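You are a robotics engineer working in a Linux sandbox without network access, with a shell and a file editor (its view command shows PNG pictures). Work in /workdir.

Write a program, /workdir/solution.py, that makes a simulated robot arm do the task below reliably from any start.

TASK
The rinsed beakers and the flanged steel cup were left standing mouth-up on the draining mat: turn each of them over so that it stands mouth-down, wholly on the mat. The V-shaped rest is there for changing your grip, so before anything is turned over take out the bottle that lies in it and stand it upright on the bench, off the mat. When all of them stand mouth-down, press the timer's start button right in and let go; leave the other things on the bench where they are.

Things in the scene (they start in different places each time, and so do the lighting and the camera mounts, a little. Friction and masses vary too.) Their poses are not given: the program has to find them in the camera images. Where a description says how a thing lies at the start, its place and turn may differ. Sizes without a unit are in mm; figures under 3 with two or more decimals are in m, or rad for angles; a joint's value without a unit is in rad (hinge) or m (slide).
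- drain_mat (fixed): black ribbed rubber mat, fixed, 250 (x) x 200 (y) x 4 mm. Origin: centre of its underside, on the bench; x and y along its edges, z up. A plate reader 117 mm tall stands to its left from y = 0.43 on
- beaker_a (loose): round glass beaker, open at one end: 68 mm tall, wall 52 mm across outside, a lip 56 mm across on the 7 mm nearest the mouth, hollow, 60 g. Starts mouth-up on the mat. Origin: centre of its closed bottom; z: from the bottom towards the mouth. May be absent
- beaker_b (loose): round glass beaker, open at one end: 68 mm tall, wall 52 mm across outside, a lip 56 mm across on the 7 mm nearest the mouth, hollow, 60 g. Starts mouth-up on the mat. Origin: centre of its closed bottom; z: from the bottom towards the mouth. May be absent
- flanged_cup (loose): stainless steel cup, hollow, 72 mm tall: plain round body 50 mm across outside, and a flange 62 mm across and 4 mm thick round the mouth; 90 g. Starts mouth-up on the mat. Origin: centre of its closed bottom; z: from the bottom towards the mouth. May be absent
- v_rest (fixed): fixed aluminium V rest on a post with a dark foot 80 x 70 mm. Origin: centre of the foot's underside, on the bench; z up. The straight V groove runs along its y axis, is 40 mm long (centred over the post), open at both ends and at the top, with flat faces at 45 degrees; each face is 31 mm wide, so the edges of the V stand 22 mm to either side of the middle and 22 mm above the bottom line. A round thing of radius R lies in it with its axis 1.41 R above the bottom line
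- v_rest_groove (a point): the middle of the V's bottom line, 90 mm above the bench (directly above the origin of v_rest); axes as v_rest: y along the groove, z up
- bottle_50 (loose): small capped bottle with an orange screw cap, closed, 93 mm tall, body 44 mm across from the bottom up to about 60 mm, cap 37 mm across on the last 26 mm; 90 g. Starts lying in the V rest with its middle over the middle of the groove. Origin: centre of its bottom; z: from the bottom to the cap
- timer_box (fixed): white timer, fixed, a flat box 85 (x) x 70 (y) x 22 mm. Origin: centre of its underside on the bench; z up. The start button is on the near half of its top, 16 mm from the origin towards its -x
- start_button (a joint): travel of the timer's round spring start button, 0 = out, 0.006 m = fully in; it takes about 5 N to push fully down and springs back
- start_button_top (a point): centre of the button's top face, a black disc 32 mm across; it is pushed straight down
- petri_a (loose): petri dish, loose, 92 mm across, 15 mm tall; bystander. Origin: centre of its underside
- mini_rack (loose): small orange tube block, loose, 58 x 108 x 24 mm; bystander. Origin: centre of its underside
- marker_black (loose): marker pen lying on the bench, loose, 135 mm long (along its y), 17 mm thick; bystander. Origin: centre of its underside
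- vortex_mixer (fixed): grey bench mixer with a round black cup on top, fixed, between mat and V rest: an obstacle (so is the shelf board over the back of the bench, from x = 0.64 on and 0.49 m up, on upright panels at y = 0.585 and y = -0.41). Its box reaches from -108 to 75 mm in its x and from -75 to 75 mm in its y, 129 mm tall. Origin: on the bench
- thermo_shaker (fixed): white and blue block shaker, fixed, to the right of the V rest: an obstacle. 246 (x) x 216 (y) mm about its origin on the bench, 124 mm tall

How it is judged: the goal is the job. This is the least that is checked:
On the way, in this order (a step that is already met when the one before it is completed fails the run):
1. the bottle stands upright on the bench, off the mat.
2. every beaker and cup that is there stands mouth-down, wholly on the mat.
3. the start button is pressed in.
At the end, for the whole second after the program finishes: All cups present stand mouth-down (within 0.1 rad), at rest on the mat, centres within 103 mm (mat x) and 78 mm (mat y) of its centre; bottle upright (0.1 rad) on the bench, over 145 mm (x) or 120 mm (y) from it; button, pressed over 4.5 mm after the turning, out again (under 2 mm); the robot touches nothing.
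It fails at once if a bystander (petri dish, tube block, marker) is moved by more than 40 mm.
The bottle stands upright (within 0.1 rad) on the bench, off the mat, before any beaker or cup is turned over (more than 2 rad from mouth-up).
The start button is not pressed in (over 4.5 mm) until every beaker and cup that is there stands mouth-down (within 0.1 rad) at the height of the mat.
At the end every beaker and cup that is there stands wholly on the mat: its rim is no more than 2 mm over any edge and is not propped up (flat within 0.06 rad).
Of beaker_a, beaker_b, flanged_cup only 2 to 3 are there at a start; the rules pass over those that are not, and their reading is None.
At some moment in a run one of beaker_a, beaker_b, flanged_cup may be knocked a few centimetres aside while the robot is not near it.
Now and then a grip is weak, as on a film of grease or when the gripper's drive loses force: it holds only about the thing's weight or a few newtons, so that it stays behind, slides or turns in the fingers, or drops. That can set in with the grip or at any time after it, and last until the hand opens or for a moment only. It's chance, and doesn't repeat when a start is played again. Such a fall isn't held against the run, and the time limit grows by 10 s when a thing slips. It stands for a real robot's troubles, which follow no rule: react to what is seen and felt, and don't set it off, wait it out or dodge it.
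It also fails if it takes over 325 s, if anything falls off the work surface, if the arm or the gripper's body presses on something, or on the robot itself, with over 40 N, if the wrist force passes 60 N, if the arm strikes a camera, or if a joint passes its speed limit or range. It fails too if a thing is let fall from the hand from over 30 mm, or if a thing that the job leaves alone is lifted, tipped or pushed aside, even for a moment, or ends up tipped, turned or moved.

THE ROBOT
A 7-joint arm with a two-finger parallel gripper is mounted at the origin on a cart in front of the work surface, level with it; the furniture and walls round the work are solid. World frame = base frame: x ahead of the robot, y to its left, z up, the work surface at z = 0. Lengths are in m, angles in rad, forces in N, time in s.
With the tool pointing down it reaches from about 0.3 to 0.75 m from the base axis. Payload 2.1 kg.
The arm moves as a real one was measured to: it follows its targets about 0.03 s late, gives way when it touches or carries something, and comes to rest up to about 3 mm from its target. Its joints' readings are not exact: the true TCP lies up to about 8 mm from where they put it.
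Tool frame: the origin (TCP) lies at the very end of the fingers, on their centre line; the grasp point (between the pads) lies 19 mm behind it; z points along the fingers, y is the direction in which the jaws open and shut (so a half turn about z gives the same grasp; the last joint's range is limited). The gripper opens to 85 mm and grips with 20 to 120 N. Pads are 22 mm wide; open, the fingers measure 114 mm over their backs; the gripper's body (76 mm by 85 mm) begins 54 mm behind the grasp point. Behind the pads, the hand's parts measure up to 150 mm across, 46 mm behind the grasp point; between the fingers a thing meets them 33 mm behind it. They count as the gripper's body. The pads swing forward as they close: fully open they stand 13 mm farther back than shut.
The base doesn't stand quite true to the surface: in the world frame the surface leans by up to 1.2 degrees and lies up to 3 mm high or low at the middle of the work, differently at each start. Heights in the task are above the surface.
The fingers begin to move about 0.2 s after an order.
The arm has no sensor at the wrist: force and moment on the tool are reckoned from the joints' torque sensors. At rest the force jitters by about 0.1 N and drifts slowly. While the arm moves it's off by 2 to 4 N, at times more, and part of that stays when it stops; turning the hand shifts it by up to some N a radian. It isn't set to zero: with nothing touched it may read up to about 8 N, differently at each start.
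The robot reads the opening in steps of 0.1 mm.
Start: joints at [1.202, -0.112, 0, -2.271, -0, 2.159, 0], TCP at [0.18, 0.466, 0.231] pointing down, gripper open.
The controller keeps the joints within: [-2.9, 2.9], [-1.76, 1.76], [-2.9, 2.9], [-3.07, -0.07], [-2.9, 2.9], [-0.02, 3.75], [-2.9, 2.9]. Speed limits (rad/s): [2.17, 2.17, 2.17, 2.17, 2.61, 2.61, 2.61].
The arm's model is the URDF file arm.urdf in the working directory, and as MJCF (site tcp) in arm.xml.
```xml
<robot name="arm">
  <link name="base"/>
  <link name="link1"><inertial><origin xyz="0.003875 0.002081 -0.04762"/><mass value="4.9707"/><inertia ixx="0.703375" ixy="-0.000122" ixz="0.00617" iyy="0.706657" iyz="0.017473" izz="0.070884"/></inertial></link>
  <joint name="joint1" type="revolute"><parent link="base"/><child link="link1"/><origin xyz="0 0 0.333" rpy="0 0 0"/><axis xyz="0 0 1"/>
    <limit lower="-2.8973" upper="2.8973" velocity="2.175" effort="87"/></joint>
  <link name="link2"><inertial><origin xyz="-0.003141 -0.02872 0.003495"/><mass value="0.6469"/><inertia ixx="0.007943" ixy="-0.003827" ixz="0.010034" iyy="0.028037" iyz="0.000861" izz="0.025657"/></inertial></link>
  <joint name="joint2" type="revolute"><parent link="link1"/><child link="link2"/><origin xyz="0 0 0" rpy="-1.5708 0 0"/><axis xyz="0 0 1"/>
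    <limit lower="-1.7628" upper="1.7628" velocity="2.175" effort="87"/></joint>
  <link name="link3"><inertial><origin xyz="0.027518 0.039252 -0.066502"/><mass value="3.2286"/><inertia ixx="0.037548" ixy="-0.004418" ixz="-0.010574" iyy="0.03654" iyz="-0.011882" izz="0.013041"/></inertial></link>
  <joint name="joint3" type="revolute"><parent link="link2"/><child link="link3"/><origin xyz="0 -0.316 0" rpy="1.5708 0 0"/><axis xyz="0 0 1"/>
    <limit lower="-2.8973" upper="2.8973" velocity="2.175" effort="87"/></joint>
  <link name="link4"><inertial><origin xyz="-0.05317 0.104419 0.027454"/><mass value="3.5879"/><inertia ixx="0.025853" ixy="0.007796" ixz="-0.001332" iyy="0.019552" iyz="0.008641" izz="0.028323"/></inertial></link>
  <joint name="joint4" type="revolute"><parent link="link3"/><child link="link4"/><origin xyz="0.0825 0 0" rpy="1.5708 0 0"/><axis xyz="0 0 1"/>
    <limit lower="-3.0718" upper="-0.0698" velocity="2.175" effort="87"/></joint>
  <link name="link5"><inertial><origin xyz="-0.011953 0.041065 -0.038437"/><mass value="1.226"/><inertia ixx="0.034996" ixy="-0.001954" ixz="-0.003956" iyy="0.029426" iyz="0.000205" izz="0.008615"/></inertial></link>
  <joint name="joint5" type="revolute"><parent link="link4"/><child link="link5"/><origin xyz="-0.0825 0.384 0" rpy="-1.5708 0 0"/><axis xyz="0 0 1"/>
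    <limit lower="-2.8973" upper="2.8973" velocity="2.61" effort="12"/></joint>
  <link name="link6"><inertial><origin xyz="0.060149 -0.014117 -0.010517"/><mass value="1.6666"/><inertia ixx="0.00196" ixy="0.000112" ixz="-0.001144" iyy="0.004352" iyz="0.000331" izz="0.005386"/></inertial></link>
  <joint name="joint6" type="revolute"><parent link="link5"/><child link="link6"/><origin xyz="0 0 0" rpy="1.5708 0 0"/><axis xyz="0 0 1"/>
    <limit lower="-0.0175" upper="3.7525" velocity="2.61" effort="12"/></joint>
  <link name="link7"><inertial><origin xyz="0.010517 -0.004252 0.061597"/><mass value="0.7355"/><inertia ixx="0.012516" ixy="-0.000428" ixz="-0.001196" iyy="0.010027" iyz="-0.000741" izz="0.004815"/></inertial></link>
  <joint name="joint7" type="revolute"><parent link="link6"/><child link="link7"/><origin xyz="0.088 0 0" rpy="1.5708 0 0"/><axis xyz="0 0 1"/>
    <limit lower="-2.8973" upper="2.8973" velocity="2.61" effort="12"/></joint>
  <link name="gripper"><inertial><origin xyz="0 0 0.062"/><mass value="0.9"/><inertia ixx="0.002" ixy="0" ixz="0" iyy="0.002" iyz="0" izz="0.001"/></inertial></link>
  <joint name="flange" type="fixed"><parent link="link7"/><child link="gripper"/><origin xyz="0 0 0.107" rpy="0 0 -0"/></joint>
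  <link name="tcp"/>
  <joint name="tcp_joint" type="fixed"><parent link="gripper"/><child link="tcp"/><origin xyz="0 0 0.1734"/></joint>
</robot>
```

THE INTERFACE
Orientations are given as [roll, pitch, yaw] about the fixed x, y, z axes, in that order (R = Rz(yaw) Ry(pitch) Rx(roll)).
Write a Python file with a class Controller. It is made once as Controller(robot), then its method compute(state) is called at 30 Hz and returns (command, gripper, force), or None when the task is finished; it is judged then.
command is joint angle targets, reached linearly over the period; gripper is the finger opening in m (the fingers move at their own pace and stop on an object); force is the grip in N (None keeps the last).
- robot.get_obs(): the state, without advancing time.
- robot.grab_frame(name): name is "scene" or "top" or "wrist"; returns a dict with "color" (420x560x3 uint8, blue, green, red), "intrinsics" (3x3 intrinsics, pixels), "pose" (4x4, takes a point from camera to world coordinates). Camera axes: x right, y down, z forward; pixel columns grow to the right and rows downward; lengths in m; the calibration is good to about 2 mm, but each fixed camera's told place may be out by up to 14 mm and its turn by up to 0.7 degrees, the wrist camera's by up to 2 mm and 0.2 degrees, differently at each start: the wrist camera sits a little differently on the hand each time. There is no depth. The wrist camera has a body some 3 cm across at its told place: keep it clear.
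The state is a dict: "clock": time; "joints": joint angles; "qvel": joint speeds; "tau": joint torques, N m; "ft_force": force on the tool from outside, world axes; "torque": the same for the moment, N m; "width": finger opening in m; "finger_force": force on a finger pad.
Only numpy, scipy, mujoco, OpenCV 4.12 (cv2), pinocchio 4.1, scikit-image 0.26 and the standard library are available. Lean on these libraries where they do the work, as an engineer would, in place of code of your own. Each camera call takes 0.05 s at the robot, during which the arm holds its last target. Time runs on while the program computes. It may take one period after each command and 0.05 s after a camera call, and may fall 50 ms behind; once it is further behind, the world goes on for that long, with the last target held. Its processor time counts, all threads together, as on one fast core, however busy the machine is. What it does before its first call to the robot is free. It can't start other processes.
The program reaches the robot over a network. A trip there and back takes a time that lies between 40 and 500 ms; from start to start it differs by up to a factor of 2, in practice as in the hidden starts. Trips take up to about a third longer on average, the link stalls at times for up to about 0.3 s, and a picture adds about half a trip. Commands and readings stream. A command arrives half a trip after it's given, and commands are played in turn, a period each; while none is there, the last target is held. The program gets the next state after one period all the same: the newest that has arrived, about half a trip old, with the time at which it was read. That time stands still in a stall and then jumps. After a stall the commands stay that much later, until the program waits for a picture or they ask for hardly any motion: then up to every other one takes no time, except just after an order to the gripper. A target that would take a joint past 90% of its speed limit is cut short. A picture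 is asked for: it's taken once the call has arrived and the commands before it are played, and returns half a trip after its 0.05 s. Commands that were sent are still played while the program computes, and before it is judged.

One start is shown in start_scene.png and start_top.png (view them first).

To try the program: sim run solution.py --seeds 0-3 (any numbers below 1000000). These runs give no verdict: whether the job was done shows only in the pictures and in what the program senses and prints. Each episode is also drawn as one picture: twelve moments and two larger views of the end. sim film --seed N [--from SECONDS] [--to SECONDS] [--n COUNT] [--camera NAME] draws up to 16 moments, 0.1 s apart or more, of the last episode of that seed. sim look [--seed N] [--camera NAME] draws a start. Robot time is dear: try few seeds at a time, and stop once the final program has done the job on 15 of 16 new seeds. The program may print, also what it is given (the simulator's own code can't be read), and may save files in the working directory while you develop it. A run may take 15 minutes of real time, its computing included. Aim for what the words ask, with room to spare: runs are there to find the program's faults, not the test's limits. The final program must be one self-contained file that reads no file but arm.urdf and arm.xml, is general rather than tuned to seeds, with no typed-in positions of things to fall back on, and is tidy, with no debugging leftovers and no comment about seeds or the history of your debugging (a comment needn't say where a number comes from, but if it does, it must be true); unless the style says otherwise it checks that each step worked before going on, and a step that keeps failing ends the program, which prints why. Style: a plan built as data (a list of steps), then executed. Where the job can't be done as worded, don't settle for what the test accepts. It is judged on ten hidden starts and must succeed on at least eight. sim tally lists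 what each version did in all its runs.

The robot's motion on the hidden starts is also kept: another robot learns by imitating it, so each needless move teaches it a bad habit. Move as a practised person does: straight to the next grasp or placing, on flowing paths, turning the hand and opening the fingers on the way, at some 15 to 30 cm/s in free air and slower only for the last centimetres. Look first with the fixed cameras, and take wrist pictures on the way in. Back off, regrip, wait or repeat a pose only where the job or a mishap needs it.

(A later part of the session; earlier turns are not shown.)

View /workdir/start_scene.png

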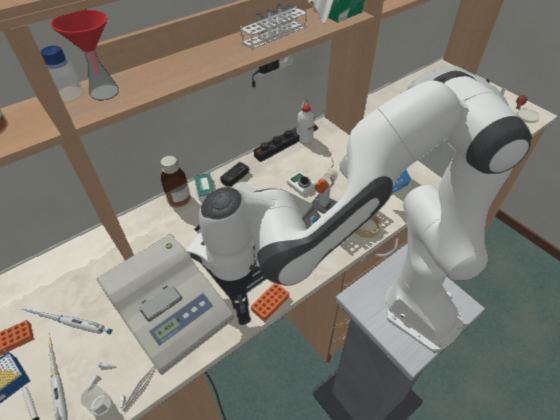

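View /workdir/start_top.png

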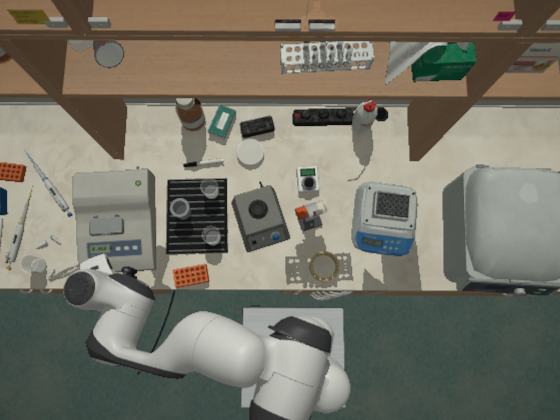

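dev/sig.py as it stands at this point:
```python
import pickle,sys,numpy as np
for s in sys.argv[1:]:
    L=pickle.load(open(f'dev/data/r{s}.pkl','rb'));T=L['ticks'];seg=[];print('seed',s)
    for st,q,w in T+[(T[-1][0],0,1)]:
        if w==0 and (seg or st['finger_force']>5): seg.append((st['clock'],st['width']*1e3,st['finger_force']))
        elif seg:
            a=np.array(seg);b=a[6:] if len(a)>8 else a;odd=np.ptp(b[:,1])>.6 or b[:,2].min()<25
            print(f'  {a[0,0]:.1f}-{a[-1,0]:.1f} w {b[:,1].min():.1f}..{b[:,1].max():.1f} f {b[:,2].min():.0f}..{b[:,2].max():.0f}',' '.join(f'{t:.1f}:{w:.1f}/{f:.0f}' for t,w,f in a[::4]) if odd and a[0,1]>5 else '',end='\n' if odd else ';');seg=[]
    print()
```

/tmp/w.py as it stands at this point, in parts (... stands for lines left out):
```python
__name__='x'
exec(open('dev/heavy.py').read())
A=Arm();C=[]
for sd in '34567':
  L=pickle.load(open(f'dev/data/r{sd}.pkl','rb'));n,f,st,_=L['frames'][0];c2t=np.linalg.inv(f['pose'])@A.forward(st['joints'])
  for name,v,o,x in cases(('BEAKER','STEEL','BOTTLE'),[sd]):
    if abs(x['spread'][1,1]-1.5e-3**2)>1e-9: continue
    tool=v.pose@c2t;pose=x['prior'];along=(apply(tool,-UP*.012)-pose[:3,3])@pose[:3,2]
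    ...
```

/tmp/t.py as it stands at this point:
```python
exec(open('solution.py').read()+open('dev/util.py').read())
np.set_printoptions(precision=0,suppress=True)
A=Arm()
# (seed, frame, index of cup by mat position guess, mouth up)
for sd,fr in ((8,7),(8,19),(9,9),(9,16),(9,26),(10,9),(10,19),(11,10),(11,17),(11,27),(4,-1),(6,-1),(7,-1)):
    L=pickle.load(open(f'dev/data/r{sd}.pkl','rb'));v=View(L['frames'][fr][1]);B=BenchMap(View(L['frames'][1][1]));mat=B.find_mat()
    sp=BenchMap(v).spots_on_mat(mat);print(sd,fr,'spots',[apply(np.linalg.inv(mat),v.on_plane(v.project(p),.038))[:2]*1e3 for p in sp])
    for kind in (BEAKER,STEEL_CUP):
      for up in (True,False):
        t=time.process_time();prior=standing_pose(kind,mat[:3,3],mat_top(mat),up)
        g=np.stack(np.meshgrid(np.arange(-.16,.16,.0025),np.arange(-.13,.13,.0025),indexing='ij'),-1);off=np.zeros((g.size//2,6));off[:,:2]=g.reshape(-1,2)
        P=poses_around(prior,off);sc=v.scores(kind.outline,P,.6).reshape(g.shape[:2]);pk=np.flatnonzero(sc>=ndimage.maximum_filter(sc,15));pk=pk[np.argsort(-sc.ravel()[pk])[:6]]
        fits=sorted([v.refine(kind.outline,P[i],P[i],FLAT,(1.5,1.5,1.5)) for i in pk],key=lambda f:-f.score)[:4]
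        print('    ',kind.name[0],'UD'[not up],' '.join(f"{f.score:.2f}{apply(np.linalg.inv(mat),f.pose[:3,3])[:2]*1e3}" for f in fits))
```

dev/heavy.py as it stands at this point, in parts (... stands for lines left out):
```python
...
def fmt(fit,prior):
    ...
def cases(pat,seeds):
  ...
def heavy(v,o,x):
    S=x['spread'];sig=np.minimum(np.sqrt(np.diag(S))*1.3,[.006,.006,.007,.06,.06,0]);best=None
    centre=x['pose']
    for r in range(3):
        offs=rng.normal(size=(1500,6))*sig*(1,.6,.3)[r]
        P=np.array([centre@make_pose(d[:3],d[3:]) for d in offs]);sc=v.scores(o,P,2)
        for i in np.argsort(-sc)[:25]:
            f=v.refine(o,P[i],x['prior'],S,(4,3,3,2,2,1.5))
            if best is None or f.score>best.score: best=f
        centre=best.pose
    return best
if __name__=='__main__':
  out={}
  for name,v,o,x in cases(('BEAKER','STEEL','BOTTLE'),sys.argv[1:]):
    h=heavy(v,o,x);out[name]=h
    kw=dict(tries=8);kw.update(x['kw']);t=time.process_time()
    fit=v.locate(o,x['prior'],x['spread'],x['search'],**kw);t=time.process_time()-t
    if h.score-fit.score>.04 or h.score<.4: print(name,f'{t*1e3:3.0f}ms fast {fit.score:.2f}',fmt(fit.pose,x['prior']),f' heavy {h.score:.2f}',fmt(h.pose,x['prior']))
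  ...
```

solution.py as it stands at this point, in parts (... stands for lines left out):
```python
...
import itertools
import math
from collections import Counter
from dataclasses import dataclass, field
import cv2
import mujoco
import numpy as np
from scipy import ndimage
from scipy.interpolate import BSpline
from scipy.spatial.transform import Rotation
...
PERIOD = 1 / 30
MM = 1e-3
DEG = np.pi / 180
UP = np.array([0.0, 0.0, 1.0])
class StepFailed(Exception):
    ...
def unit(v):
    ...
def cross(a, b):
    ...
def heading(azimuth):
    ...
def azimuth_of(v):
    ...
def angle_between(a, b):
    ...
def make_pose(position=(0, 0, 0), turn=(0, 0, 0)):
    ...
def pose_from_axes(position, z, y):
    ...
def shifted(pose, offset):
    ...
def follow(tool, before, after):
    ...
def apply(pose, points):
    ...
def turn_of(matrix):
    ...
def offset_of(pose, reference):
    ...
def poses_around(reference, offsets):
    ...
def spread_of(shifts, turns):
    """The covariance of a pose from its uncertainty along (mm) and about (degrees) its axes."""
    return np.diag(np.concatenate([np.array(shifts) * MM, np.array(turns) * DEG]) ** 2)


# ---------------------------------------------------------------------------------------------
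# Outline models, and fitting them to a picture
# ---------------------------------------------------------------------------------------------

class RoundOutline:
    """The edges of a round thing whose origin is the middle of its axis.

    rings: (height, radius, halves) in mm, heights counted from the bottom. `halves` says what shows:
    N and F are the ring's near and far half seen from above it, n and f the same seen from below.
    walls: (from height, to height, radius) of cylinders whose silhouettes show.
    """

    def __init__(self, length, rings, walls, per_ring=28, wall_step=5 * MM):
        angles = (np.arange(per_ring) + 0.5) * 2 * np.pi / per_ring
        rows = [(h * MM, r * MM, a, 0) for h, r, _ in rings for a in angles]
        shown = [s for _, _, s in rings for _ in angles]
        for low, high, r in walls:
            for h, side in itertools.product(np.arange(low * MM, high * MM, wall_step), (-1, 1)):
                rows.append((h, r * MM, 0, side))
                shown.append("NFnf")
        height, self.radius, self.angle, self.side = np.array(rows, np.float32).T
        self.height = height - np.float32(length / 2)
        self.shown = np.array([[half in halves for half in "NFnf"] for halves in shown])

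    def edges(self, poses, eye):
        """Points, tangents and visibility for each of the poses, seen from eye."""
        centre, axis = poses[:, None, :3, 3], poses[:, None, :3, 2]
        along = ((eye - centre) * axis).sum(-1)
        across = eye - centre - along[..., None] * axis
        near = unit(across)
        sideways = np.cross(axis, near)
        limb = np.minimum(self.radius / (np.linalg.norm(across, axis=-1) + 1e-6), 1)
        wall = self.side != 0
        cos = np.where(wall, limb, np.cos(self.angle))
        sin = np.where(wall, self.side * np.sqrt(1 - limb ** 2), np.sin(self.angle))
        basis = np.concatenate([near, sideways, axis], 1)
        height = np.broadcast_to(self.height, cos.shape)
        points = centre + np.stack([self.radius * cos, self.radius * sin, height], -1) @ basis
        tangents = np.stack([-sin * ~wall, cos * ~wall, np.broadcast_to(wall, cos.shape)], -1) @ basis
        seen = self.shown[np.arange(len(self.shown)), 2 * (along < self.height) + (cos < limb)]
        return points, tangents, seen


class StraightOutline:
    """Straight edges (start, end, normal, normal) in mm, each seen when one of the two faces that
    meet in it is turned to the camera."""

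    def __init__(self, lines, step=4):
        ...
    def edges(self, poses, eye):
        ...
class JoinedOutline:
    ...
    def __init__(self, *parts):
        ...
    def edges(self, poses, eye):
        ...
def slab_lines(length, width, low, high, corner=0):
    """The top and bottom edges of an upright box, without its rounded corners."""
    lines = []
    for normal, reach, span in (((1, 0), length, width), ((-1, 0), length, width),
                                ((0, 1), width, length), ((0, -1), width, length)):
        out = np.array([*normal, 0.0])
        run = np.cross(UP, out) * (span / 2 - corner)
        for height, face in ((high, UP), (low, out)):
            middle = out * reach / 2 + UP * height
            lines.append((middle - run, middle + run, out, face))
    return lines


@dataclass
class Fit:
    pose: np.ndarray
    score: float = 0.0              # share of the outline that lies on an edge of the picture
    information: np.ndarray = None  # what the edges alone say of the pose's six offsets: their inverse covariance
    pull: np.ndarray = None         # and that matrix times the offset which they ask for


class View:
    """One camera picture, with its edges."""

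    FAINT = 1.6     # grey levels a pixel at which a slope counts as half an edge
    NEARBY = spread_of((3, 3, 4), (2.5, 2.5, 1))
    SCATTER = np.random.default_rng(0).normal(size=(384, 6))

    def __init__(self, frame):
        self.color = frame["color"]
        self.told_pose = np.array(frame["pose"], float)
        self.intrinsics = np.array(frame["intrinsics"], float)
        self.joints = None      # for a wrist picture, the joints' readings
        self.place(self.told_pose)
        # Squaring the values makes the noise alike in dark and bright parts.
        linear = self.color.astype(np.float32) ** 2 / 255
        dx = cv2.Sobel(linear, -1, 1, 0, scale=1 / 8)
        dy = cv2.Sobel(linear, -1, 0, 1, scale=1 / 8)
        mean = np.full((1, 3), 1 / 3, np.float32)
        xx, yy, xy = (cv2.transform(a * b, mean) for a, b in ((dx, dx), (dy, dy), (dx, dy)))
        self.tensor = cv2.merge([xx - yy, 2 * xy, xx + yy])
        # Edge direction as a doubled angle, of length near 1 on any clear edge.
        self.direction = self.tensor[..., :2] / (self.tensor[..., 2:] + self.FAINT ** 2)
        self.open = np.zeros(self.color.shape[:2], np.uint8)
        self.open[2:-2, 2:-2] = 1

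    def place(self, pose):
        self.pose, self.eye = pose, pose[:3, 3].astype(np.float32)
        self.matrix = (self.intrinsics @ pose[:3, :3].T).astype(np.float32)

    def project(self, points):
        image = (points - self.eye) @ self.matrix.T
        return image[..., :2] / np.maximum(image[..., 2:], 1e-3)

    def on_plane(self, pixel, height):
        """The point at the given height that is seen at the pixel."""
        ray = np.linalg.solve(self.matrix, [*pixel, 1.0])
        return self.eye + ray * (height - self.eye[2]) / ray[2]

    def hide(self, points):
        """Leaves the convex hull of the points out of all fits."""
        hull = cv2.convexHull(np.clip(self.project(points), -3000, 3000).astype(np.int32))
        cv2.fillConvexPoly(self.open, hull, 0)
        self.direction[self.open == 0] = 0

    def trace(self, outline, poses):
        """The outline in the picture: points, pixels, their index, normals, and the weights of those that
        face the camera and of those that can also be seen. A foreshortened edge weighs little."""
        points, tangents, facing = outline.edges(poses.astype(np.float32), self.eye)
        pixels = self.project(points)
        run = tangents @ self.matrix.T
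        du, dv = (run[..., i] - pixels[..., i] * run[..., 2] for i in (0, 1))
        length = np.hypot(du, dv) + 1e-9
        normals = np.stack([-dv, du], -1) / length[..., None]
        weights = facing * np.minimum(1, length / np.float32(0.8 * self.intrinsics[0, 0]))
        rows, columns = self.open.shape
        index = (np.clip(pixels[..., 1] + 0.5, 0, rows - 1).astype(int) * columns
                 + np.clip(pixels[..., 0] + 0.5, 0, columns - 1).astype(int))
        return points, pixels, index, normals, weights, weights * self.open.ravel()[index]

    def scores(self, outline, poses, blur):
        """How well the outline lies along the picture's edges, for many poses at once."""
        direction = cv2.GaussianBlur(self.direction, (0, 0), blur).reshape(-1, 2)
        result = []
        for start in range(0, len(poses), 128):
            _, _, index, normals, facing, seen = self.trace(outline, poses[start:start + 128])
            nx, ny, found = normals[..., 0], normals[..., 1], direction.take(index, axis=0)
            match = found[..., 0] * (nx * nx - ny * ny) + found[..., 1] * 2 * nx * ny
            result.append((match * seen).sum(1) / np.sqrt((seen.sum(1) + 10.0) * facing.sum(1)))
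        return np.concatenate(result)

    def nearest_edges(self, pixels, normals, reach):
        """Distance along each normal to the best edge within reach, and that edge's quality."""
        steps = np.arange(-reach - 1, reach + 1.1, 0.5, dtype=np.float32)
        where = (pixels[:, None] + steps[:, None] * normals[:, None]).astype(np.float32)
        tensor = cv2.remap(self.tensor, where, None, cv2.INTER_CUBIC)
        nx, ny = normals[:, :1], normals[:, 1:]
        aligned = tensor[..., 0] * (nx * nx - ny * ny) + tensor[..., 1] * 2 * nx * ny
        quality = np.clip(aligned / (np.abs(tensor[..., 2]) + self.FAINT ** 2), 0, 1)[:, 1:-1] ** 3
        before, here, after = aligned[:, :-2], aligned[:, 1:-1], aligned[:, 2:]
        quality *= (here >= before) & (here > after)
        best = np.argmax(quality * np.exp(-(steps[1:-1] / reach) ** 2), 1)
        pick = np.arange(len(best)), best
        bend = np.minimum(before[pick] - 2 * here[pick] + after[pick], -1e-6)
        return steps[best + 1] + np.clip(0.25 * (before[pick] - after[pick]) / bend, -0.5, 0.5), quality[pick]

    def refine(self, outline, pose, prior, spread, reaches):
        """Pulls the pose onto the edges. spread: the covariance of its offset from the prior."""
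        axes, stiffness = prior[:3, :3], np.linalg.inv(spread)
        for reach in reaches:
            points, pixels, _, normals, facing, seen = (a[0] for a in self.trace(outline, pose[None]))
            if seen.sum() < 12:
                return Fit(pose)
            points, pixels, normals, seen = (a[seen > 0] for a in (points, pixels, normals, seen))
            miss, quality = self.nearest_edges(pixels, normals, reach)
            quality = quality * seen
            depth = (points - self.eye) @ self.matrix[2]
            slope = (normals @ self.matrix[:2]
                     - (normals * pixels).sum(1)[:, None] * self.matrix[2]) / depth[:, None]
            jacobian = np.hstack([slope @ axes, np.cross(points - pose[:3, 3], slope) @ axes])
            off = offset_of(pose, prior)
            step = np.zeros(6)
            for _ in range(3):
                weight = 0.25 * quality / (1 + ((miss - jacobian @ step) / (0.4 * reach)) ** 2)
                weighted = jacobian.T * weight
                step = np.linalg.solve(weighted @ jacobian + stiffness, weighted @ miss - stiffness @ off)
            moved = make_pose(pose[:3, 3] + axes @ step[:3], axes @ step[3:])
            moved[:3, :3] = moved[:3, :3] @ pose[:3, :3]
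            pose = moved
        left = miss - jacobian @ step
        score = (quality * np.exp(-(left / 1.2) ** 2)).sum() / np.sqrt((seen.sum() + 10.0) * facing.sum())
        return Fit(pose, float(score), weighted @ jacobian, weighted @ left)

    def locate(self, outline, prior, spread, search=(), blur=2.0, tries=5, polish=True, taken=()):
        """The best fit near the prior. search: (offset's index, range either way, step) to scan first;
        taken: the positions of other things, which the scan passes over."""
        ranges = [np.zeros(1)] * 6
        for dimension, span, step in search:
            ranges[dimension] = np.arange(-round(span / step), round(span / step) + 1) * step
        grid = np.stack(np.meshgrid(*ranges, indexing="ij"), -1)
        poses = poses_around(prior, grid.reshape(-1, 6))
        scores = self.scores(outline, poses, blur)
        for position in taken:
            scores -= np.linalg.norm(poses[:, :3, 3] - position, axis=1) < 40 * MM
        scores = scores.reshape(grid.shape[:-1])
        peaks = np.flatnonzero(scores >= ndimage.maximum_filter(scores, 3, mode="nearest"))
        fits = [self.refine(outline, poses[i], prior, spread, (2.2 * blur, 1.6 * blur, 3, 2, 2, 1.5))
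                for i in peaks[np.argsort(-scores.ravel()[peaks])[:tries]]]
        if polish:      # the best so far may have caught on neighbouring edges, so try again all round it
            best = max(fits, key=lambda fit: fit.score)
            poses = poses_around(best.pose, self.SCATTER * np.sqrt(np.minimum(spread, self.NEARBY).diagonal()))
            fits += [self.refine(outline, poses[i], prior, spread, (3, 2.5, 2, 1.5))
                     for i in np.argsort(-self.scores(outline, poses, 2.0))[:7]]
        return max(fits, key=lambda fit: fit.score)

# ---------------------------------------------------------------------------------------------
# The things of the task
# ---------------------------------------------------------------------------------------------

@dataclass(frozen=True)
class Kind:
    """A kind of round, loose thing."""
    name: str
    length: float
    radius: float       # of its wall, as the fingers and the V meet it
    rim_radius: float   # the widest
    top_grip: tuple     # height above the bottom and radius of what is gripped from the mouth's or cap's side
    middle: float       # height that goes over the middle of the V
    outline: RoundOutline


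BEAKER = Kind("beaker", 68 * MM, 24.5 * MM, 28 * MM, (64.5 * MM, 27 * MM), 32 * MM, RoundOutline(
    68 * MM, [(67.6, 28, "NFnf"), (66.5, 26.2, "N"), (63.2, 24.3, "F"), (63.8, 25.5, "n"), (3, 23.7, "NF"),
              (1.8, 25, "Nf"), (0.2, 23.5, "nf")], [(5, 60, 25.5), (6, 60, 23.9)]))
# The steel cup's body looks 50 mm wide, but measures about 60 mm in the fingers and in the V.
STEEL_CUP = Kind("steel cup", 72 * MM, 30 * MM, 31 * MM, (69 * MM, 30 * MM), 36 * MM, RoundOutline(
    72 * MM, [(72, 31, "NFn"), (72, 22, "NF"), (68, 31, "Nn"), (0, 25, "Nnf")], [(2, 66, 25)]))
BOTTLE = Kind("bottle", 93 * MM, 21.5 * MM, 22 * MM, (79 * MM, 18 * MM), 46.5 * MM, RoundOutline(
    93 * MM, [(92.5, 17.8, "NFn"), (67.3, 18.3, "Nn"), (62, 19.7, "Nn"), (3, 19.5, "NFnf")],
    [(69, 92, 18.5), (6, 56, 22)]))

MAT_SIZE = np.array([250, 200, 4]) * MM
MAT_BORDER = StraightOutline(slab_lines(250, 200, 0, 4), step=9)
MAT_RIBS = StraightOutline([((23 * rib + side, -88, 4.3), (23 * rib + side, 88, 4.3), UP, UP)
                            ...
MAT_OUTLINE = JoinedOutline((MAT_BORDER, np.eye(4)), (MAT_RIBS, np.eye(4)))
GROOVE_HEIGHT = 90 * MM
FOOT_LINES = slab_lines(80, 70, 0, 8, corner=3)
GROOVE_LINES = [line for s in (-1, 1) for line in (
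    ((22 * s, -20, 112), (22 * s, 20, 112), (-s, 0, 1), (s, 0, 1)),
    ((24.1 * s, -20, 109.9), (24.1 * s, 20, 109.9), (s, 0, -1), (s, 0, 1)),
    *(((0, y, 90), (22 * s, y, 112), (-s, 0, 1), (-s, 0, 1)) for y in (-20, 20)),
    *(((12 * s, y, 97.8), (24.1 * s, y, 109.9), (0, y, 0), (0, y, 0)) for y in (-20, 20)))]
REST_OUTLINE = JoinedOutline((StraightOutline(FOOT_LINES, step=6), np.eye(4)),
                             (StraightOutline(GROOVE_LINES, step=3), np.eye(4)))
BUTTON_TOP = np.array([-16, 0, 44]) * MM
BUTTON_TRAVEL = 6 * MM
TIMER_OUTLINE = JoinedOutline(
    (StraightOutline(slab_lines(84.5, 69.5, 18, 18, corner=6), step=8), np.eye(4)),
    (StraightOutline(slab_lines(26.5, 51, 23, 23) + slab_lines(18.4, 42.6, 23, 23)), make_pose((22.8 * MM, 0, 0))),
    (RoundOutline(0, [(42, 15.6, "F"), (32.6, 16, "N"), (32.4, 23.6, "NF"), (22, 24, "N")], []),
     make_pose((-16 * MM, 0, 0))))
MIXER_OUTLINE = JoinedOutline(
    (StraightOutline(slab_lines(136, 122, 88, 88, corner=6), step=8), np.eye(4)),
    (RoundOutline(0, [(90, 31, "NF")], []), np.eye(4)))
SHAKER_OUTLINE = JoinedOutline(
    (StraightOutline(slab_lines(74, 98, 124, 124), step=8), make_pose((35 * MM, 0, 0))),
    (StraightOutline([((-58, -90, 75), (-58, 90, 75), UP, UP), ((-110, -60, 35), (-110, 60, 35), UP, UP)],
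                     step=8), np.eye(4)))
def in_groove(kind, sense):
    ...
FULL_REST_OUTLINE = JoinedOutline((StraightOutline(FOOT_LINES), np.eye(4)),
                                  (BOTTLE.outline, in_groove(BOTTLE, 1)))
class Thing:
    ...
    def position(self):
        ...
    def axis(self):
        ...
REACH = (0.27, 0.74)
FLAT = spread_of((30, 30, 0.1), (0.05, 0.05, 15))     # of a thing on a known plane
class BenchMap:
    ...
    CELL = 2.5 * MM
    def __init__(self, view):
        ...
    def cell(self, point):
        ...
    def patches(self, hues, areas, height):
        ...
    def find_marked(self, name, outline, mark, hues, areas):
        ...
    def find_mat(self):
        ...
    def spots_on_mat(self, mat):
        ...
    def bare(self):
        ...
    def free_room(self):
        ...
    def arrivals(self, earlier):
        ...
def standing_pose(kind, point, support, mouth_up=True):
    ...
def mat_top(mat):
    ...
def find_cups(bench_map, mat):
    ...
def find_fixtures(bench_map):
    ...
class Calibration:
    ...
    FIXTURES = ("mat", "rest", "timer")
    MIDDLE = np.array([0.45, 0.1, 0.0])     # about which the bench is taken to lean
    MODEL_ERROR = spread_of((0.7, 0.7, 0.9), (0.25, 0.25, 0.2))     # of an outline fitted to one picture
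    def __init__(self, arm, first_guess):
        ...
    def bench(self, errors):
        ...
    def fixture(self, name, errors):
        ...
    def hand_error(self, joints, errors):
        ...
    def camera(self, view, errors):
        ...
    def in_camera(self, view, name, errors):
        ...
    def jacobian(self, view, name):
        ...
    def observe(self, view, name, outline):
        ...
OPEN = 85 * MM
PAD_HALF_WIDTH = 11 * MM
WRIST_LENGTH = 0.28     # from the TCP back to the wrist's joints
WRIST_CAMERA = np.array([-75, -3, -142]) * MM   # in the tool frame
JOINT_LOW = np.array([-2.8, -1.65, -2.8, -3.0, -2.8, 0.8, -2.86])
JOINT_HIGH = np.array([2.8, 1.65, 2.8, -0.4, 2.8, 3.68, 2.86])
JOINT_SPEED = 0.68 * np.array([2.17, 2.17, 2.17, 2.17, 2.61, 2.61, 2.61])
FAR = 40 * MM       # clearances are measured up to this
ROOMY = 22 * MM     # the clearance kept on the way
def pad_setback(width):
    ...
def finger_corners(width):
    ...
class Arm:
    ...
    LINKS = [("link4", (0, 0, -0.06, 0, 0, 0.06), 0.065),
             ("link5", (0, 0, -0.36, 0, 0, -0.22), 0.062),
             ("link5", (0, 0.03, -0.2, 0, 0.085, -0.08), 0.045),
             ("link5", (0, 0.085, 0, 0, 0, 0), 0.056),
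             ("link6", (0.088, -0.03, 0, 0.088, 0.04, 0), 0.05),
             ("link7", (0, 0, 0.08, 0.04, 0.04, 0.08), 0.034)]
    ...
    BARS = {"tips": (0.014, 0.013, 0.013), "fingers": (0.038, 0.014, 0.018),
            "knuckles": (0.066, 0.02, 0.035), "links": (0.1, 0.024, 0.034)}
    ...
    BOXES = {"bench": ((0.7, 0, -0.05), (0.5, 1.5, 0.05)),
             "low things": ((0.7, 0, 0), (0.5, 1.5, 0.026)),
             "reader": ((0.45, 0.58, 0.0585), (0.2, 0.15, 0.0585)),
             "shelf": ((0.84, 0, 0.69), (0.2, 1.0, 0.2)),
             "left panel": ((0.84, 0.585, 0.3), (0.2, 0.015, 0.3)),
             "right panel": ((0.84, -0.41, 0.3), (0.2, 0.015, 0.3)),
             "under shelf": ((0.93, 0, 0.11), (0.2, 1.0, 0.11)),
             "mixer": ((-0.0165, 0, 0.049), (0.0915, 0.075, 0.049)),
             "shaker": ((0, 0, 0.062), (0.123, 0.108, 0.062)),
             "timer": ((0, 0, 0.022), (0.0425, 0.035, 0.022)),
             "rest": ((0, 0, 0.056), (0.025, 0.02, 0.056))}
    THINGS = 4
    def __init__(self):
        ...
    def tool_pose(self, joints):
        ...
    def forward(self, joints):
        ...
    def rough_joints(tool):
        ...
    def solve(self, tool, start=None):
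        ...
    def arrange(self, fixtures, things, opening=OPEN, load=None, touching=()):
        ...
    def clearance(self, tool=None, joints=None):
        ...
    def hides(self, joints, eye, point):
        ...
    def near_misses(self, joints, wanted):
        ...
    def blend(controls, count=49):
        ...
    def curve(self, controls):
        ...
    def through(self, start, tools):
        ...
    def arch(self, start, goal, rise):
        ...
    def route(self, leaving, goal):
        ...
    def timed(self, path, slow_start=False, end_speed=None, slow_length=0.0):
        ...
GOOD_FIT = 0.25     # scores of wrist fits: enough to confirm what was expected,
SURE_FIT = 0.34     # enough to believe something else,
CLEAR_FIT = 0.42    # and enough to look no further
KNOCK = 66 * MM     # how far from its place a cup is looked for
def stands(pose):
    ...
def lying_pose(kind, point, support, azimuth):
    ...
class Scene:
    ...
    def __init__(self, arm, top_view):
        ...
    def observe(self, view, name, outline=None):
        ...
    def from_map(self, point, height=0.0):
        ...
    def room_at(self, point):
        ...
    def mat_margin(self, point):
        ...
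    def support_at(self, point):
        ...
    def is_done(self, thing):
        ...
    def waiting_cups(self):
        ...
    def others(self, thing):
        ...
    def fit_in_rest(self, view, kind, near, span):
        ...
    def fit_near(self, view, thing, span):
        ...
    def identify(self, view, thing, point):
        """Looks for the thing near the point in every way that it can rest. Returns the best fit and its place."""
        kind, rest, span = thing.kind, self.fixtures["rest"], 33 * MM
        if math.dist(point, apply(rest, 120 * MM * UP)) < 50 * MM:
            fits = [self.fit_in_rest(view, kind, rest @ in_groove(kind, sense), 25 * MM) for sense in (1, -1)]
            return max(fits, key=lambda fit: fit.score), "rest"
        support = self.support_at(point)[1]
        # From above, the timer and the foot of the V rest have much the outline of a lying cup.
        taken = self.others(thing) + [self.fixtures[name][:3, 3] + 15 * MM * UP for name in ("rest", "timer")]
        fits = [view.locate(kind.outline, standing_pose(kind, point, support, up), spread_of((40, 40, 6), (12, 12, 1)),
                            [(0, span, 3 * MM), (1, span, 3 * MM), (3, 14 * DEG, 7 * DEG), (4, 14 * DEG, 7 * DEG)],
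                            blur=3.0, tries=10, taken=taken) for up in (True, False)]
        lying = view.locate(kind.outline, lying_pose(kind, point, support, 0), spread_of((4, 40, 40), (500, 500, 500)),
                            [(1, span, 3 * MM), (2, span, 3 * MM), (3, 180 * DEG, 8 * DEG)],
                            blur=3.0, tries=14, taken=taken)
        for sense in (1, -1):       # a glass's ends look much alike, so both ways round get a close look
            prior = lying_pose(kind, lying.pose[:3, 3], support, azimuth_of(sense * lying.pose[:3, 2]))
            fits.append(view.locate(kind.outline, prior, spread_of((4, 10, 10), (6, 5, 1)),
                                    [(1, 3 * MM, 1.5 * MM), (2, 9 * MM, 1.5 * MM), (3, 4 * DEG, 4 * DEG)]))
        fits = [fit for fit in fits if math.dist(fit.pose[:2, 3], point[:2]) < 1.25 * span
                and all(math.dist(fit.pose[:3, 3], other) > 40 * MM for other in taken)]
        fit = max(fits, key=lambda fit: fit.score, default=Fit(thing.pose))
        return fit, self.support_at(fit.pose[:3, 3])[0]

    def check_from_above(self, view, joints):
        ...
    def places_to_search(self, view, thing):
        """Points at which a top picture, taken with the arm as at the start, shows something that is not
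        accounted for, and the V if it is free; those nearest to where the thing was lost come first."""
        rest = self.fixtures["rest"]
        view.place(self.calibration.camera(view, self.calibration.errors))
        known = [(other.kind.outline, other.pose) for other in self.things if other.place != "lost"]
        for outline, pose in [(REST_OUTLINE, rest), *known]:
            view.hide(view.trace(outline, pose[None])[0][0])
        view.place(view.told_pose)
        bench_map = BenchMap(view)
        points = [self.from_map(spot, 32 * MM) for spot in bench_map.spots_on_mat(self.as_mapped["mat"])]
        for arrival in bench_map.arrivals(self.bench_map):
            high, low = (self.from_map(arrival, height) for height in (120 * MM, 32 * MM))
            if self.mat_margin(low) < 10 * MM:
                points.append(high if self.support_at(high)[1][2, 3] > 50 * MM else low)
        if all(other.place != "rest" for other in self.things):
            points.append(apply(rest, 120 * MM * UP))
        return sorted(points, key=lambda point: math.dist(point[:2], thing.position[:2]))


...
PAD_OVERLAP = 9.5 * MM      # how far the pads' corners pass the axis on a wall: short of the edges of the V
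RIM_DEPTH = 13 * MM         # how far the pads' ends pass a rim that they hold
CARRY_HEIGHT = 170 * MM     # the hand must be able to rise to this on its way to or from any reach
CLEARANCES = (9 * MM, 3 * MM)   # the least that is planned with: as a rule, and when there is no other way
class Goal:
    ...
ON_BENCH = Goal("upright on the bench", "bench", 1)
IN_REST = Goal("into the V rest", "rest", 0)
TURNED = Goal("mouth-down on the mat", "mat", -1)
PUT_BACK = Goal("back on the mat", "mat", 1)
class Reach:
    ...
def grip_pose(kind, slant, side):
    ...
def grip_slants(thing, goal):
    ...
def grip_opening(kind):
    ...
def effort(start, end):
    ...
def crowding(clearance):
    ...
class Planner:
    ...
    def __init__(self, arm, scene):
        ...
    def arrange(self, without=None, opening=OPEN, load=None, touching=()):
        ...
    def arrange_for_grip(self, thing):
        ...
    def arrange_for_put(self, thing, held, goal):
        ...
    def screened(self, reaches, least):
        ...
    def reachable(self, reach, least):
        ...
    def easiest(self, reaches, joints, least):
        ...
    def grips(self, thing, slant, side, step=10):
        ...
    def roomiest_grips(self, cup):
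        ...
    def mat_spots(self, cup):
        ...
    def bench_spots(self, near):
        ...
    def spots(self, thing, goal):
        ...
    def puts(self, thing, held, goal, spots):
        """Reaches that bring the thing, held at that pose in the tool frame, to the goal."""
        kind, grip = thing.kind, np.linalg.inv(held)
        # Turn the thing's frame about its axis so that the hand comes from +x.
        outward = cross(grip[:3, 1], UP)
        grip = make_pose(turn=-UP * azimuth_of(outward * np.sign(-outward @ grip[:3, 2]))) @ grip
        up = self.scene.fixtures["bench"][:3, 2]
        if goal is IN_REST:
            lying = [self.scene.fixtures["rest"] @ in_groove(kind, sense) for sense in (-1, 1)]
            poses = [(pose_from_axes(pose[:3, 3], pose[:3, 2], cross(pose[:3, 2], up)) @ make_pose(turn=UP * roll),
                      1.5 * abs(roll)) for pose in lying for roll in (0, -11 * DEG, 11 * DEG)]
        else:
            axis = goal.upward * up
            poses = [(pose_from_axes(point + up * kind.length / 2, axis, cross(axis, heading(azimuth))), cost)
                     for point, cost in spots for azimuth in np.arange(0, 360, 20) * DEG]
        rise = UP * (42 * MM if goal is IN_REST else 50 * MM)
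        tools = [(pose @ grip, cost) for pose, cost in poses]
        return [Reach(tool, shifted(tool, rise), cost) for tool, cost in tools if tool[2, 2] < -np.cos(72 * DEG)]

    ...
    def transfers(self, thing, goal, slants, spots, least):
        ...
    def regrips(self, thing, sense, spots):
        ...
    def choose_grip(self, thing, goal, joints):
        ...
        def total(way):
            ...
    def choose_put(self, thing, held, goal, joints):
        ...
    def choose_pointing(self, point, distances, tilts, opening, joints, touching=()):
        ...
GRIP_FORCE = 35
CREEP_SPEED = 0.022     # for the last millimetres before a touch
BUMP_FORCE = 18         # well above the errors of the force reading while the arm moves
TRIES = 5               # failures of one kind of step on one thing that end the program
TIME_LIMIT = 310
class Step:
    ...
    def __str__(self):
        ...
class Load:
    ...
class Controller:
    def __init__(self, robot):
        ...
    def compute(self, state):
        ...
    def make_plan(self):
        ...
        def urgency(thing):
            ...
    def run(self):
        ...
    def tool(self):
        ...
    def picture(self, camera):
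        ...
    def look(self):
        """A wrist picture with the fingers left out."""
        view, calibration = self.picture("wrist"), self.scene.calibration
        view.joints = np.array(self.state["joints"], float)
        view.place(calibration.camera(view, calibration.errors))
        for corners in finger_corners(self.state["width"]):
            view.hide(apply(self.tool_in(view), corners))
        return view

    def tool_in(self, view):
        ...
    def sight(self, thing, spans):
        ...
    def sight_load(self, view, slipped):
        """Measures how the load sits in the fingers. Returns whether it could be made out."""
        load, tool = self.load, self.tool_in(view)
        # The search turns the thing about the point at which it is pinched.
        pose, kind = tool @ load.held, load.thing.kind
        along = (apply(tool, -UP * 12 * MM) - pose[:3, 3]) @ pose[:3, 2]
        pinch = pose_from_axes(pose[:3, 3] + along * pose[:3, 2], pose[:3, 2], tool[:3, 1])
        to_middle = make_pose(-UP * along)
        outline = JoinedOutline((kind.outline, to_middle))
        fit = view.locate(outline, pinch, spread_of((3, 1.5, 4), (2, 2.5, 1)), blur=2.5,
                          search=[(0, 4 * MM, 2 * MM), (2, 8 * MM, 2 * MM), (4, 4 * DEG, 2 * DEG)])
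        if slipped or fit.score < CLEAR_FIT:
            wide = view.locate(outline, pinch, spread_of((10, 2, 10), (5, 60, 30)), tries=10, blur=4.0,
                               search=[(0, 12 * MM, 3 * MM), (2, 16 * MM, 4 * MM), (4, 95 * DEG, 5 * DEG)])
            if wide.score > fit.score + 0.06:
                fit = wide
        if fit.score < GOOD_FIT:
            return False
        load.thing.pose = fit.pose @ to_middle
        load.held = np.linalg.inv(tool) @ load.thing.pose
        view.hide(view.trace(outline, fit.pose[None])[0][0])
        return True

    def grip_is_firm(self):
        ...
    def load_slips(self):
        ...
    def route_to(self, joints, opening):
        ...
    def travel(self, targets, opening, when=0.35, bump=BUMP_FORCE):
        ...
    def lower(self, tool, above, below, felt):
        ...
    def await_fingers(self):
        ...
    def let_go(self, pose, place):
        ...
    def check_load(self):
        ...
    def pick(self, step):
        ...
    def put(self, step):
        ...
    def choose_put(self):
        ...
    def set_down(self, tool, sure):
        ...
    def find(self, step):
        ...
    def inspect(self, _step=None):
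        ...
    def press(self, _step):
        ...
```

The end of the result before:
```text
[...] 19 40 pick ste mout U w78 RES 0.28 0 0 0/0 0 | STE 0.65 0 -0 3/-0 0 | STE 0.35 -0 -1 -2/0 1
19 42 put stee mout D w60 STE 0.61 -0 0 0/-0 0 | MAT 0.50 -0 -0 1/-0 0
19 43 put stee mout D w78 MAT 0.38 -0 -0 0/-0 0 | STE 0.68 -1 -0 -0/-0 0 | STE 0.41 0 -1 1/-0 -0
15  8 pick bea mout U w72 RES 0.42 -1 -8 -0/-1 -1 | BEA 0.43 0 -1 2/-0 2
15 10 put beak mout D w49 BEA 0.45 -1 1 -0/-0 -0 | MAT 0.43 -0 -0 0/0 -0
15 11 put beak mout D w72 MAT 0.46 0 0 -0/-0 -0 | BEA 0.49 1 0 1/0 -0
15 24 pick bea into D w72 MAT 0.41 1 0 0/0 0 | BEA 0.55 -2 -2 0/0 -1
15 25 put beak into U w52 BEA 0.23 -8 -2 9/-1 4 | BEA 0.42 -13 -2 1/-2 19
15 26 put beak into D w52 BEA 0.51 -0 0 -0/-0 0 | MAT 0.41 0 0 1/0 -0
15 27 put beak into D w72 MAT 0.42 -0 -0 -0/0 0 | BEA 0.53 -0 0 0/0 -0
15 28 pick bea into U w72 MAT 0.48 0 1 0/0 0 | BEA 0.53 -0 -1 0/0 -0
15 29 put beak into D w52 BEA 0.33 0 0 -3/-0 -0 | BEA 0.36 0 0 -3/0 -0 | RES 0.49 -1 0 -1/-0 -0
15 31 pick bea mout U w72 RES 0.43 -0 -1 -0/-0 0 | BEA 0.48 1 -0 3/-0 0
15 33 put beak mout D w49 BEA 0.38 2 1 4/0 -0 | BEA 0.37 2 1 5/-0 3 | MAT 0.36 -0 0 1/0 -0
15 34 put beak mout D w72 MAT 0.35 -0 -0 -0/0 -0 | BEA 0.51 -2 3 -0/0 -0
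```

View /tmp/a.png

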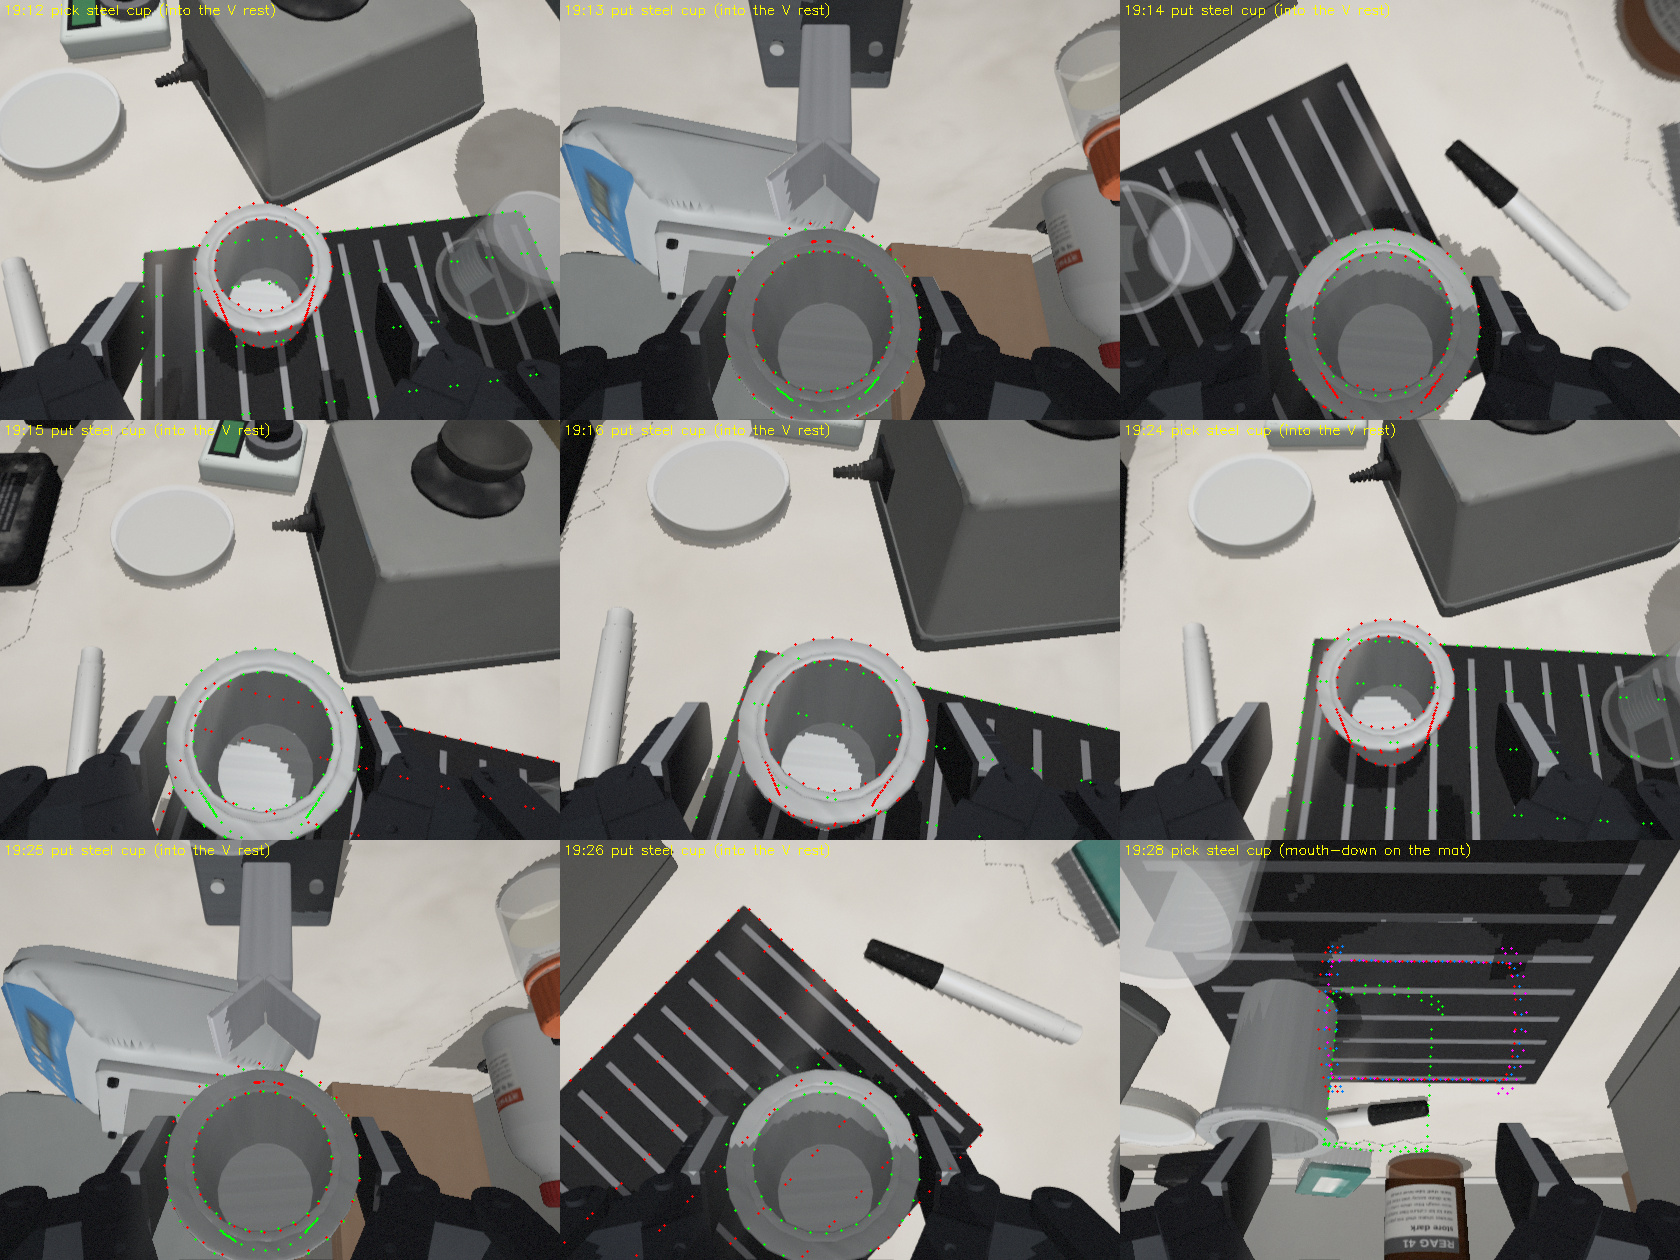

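```bash
cd /workdir && python3 dev/sig.py 15 | cut -c1-300; python3 - <<'P'
p='dev/p2_fit.py';s=open(p).read()
s=s.replace('''whose silhouettes show.
    """

    def __init__(self, length, rings, walls, per_ring=28, wall_step=5 * MM):
''','''whose silhouettes show.
    flange: the inner and outer radius of a mouth that cannot be seen through, and hides what is behind it.
    """

    def __init__(self, length, rings, walls, flange=None, per_ring=28, wall_step=5 * MM):
        self.top, self.flange = np.float32(length / 2), flange and np.float32(flange) * np.float32(MM)
''')
s=s.replace("self.height = height - np.float32(length / 2)","self.height = height - self.top")
s=s.replace('''        limb = np.minimum(self.radius / (np.linalg.norm(across, axis=-1) + 1e-6), 1)
''','''        distance = np.linalg.norm(across, axis=-1)
        limb = np.minimum(self.radius / (distance + 1e-6), 1)
''')
s=s.replace('''(cos < limb)]
        return''','''(cos < limb)]
        if self.flange is not None:
            # How far from the axis each line of sight passes the plane of the mouth
            share = np.minimum((self.top - self.height) / np.maximum(along - self.height, 1e-3), 1)
            passes = np.hypot(self.radius * cos * (1 - share) + distance * share, self.radius * sin * (1 - share))
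            inside, behind = self.radius <= self.flange[0], (self.height < self.top - MM) & (along > self.top)
            seen = seen & np.where(inside, along > self.top, True)
            seen = seen & (~behind | np.where(inside, passes < self.flange[0], passes > self.flange[1]))
        return''')
open(p,'w').write(s)
P
cat dev/p[1-6]_*.py > solution.py
cat > /tmp/s.py <<'P'
__name__='x'
exec(open('dev/heavy.py').read())
C=[c for c in cases(('STEEL',),'19 14 17 7 6 5 11 9'.split()) if (c[3]['pose'][:3,2]@unit(c[1].eye-c[3]['pose'][:3,3])>.85) and 'pick' in c[0] and c[3]['score']>.5]
print(len(C))
base=[(72, 31, "NFn"), (72, 22, "NF"), (68, 31, "Nn"), (0, 25, "Nnf")]
for h in (1,2,3,4,5,6,8):
  print(h,end=' ')
  for r in (20.5,21,21.5,22):
    o=RoundOutline(.072,base+[(h,r,"NF")],[(2,66,25)],(22,31))
    print('%.3f'%np.mean([v.refine(o,x['pose'],x['prior'],x['spread'],(2,1.5,1.5)).score for n,v,_,x in C]),end=' ')
  print()
print('old',np.mean([x['score'] for n,v,_,x in C]))
P
python3 /tmp/s.py
```

```text
seed 15
  4.5-9.1 w 36.0..36.0 f 35..36 ;  14.2-18.5 w 52.1..52.2 f 36..37 ;  22.8-26.9 w 49.3..49.3 f 39..40 ;  30.7-31.9 w 61.4..61.4 f 38..38 ;  40.6-44.5 w 60.0..60.0 f 38..38 ;  48.8-52.9 w 59.9..59.9 f 41..42 ;  57.7-64.3 w 52.1..52.2 f 36..38 ;  68.2-72.4 w 52.1..52.1 f 36..37 ;  76.6-81.2 w 49.3..49

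7
1 0.539 0.536 0.553 0.582 
2 0.538 0.539 0.569 0.604 
3 0.536 0.549 0.587 0.615 
4 0.541 0.562 0.606 0.617 
5 0.544 0.584 0.614 0.612 
6 0.567 0.602 0.618 0.597 
8 0.592 0.610 0.590 0.553 
old 0.5846624274901592
```

```bash
cd /workdir && python3 - <<'P'
p='dev/p3_things.py';s=open(p).read()
s=s.replace('''(68, 31, "Nn"), (0, 25, "Nnf")], [(2, 66, 25)]))''','''(68, 31, "Nn"), (3.5, 22, "NF"), (0, 25, "Nnf")],
    [(2, 66, 25)], flange=(22, 31)))''')
open(p,'w').write(s)
p='dev/p2_fit.py';s=open(p).read()
i=s.index("    def hide(");j=s.index("    def trace(")
s=s[:i]+'''    def hull(self, points):
        """Which pixels lie in the convex hull of the points."""
        corners = cv2.convexHull(np.clip(self.project(points), -3000, 3000).astype(np.int32))
        return cv2.fillConvexPoly(np.zeros_like(self.open), corners, 1) > 0

    def silhouette(self, outline, pose):
        return self.hull(outline.edges(pose[None].astype(np.float32), self.eye)[0][0])

    def hide(self, pixels):
        """Leaves the pixels out of all fits."""
        self.open[pixels] = self.direction[pixels] = 0

    def shade(self, outline, pose):
        """The median grey level inside the outline."""
        pixels = self.color[self.silhouette(outline, pose) & (self.open > 0)]
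        return np.median(pixels) if len(pixels) else 0

'''+s[j:]
open(p,'w').write(s)
p='dev/p5_plan.py';s=open(p).read()
s=s.replace("view.hide(view.trace(outline, pose[None])[0][0])","view.hide(view.silhouette(outline, pose))")
s=s.replace('''for other in taken)]
        fit = max(''','''for other in taken)]
        # So have the mat's ribs, but a cup is lighter than the mat.
        dark = 1.3 * view.shade(MAT_BORDER, self.fixtures["mat"]) if self.mat_margin(point) > 0 else 0
        fits = [fit for fit in fits if view.shade(kind.outline, fit.pose) > dark]
        fit = max(''').replace("# So have the mat's ribs, but a cup is lighter than the mat.","# The mat's ribs can look like a lying cup too, but a cup is lighter than the mat.")
s=s.replace('''            poses = [(pose_from_axes(pose[:3, 3], pose[:3, 2], cross(pose[:3, 2], up)) @ make_pose(turn=UP * roll),
                      1.5 * abs(roll)) for pose in lying for roll in (0, -11 * DEG, 11 * DEG)]
''','''            lying = [pose_from_axes(pose[:3, 3], pose[:3, 2], cross(pose[:3, 2], up)) for pose in lying]
            # It may be rolled a little, and at a pinch be laid down slightly tilted, to settle when let go.
            poses = [(pose @ make_pose(turn=(0, pitch, 0)) @ make_pose(turn=UP * roll), 1.5 * abs(roll) + 20 * abs(pitch))
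                     for pose in lying for roll in (0, -11 * DEG, 11 * DEG) for pitch in (0, -8 * DEG, 8 * DEG)]
''')
s=s.replace("np.cos(72 * DEG)","np.cos(76 * DEG)")
open(p,'w').write(s)
p='dev/p6_ctl.py';s=open(p).read()
s=s.replace("view.hide(apply(self.tool_in(view), corners))","view.hide(view.hull(apply(self.tool_in(view), corners)))")
s=s.replace("view.hide(view.trace(outline, fit.pose[None])[0][0])","view.hide(view.silhouette(outline, fit.pose))")
s=s.replace("if wide.score > fit.score + 0.06:","if wide.score > fit.score + (0.05 if slipped else 0.1):")
open(p,'w').write(s)
P
cat dev/p[1-6]_*.py > solution.py
cat > /tmp/w.py <<'P'
__name__='x'
exec(open('dev/heavy.py').read())
A=Arm();T=[]
for sd in '3 4 5 6 7 8 9 10 11 12 13 14 15 16 17 18 19'.split():
  L=pickle.load(open(f'dev/data/r{sd}.pkl','rb'));n,f,st,_=L['frames'][0];c2t=np.linalg.inv(f['pose'])@A.forward(st['joints'])
  for name,v,o,x in cases(('BEAKER','STEEL','BOTTLE'),[sd]):
    if abs(x['spread'][1,1]-1.5e-3**2)>1e-9: continue
    tool=v.pose@c2t;pose=x['prior'];along=(apply(tool,-UP*.012)-pose[:3,3])@pose[:3,2]
    pinch=pose_from_axes(pose[:3,3]+along*pose[:3,2],pose[:3,2],tool[:3,1]);tm=make_pose(-UP*along);outline=JoinedOutline((o,tm))
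    fit=v.locate(outline,pinch,spread_of((3,1.5,4),(2,2.5,1)),blur=2.5,search=[(0,4*MM,2*MM),(2,8*MM,2*MM),(4,4*DEG,2*DEG)])
    wide=v.locate(outline,pinch,spread_of((10,2,10),(5,60,30)),tries=10,blur=4.0,search=[(0,12*MM,3*MM),(2,16*MM,4*MM),(4,95*DEG,5*DEG)])
    far=angle_between(wide.pose[:3,2],fit.pose[:3,2])>8*DEG or math.dist(wide.pose[:3,3],fit.pose[:3,3])>.006
    T.append(fit.score)
    if (far and wide.score>fit.score-.02) or fit.score<.33: print(name,f'{fit.score:.2f}',fmt(fit.pose,pinch),f'  {wide.score:.2f}',fmt(wide.pose,pinch),'FAR'*int(far))
print(len(T),np.percentile(T,[10,25,50,75]))
P
python3 /tmp/w.py
```

```text
6:18 put beak mout w50 0.32   0  -0  -8 / 0 -1   0.33  -1  -1  -9 / 0 -1 
7:14 put beak into w52 0.27   2   0  -3 /-1 -0   0.26   3   0   5 / 0 -21 FAR
7:15 put beak into w52 0.23  -2  -0  -5 / 0 -2   0.22  -2  -0  -5 / 0 -2 
10: 6 put beak into w52 0.29   1   0  -3 /-0 -0   0.30   1   0  -4 /-0 -0 
12:10 put beak mout w51 0.07  -1   0   5 /-1 -1   0.14 -20   1  13 /-2 -11 FAR
12:15 put beak into w52 0.32   0  -0  -2 / 0 -0   0.34   1   0  -2 /-0 -1 
13:13 put stee into w61 0.36  -1   0   1 /-0  0   0.37 -13   2  -8 /-0 -49 FAR
14: 3 put bott upri w35 0.30  -3  -1   4 /-1  9   0.50  -3  -1  -4 /-1 15 FAR
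14:11 put stee mout w66 0.08   1  -0  -5 / 0 -1   0.25   4  -0  16 /-0 94 FAR
15:13 put stee into w69 0.08   2   0  -6 / 2 -2   0.15 -15   0  15 / 0 50 FAR
15:25 put beak into w52 0.22  -7  -1   9 /-1  3   0.41  -6   0  -2 /-2 19 FAR
15:29 put beak into w52 0.33   1   1  -4 /-0 -0   0.36   0   0  -3 / 0 -0 
16:17 put beak mout w41 0.08   2  -0  -7 /-0  1   0.14 -12  -2   2 / 2 -18 FAR
17:13 put stee into w43 0.11  -0  -0  -1 /-0  0   0.37  14  -0   5 /-0 69 FAR
18:13 put beak into w30 0.05   1   0  -5 / 0 -1   0.12  -5  -1  15 / 0 13 FAR
19:14 put stee into w62 0.35  -0  -0   0 /-0  1   0.56  -3  -0  -1 /-0 23 FAR
19:18 put beak into w54 0.07  -1  -0   6 / 0  1   0.14   2  -0   4 /-0 55 FAR
19:26 put stee into w61 0.33  -0   0   0 / 0  1   0.54  -3  -0  -1 /-0 23 FAR
124 [0.3193 0.4067 0.4902 0.5398]
```

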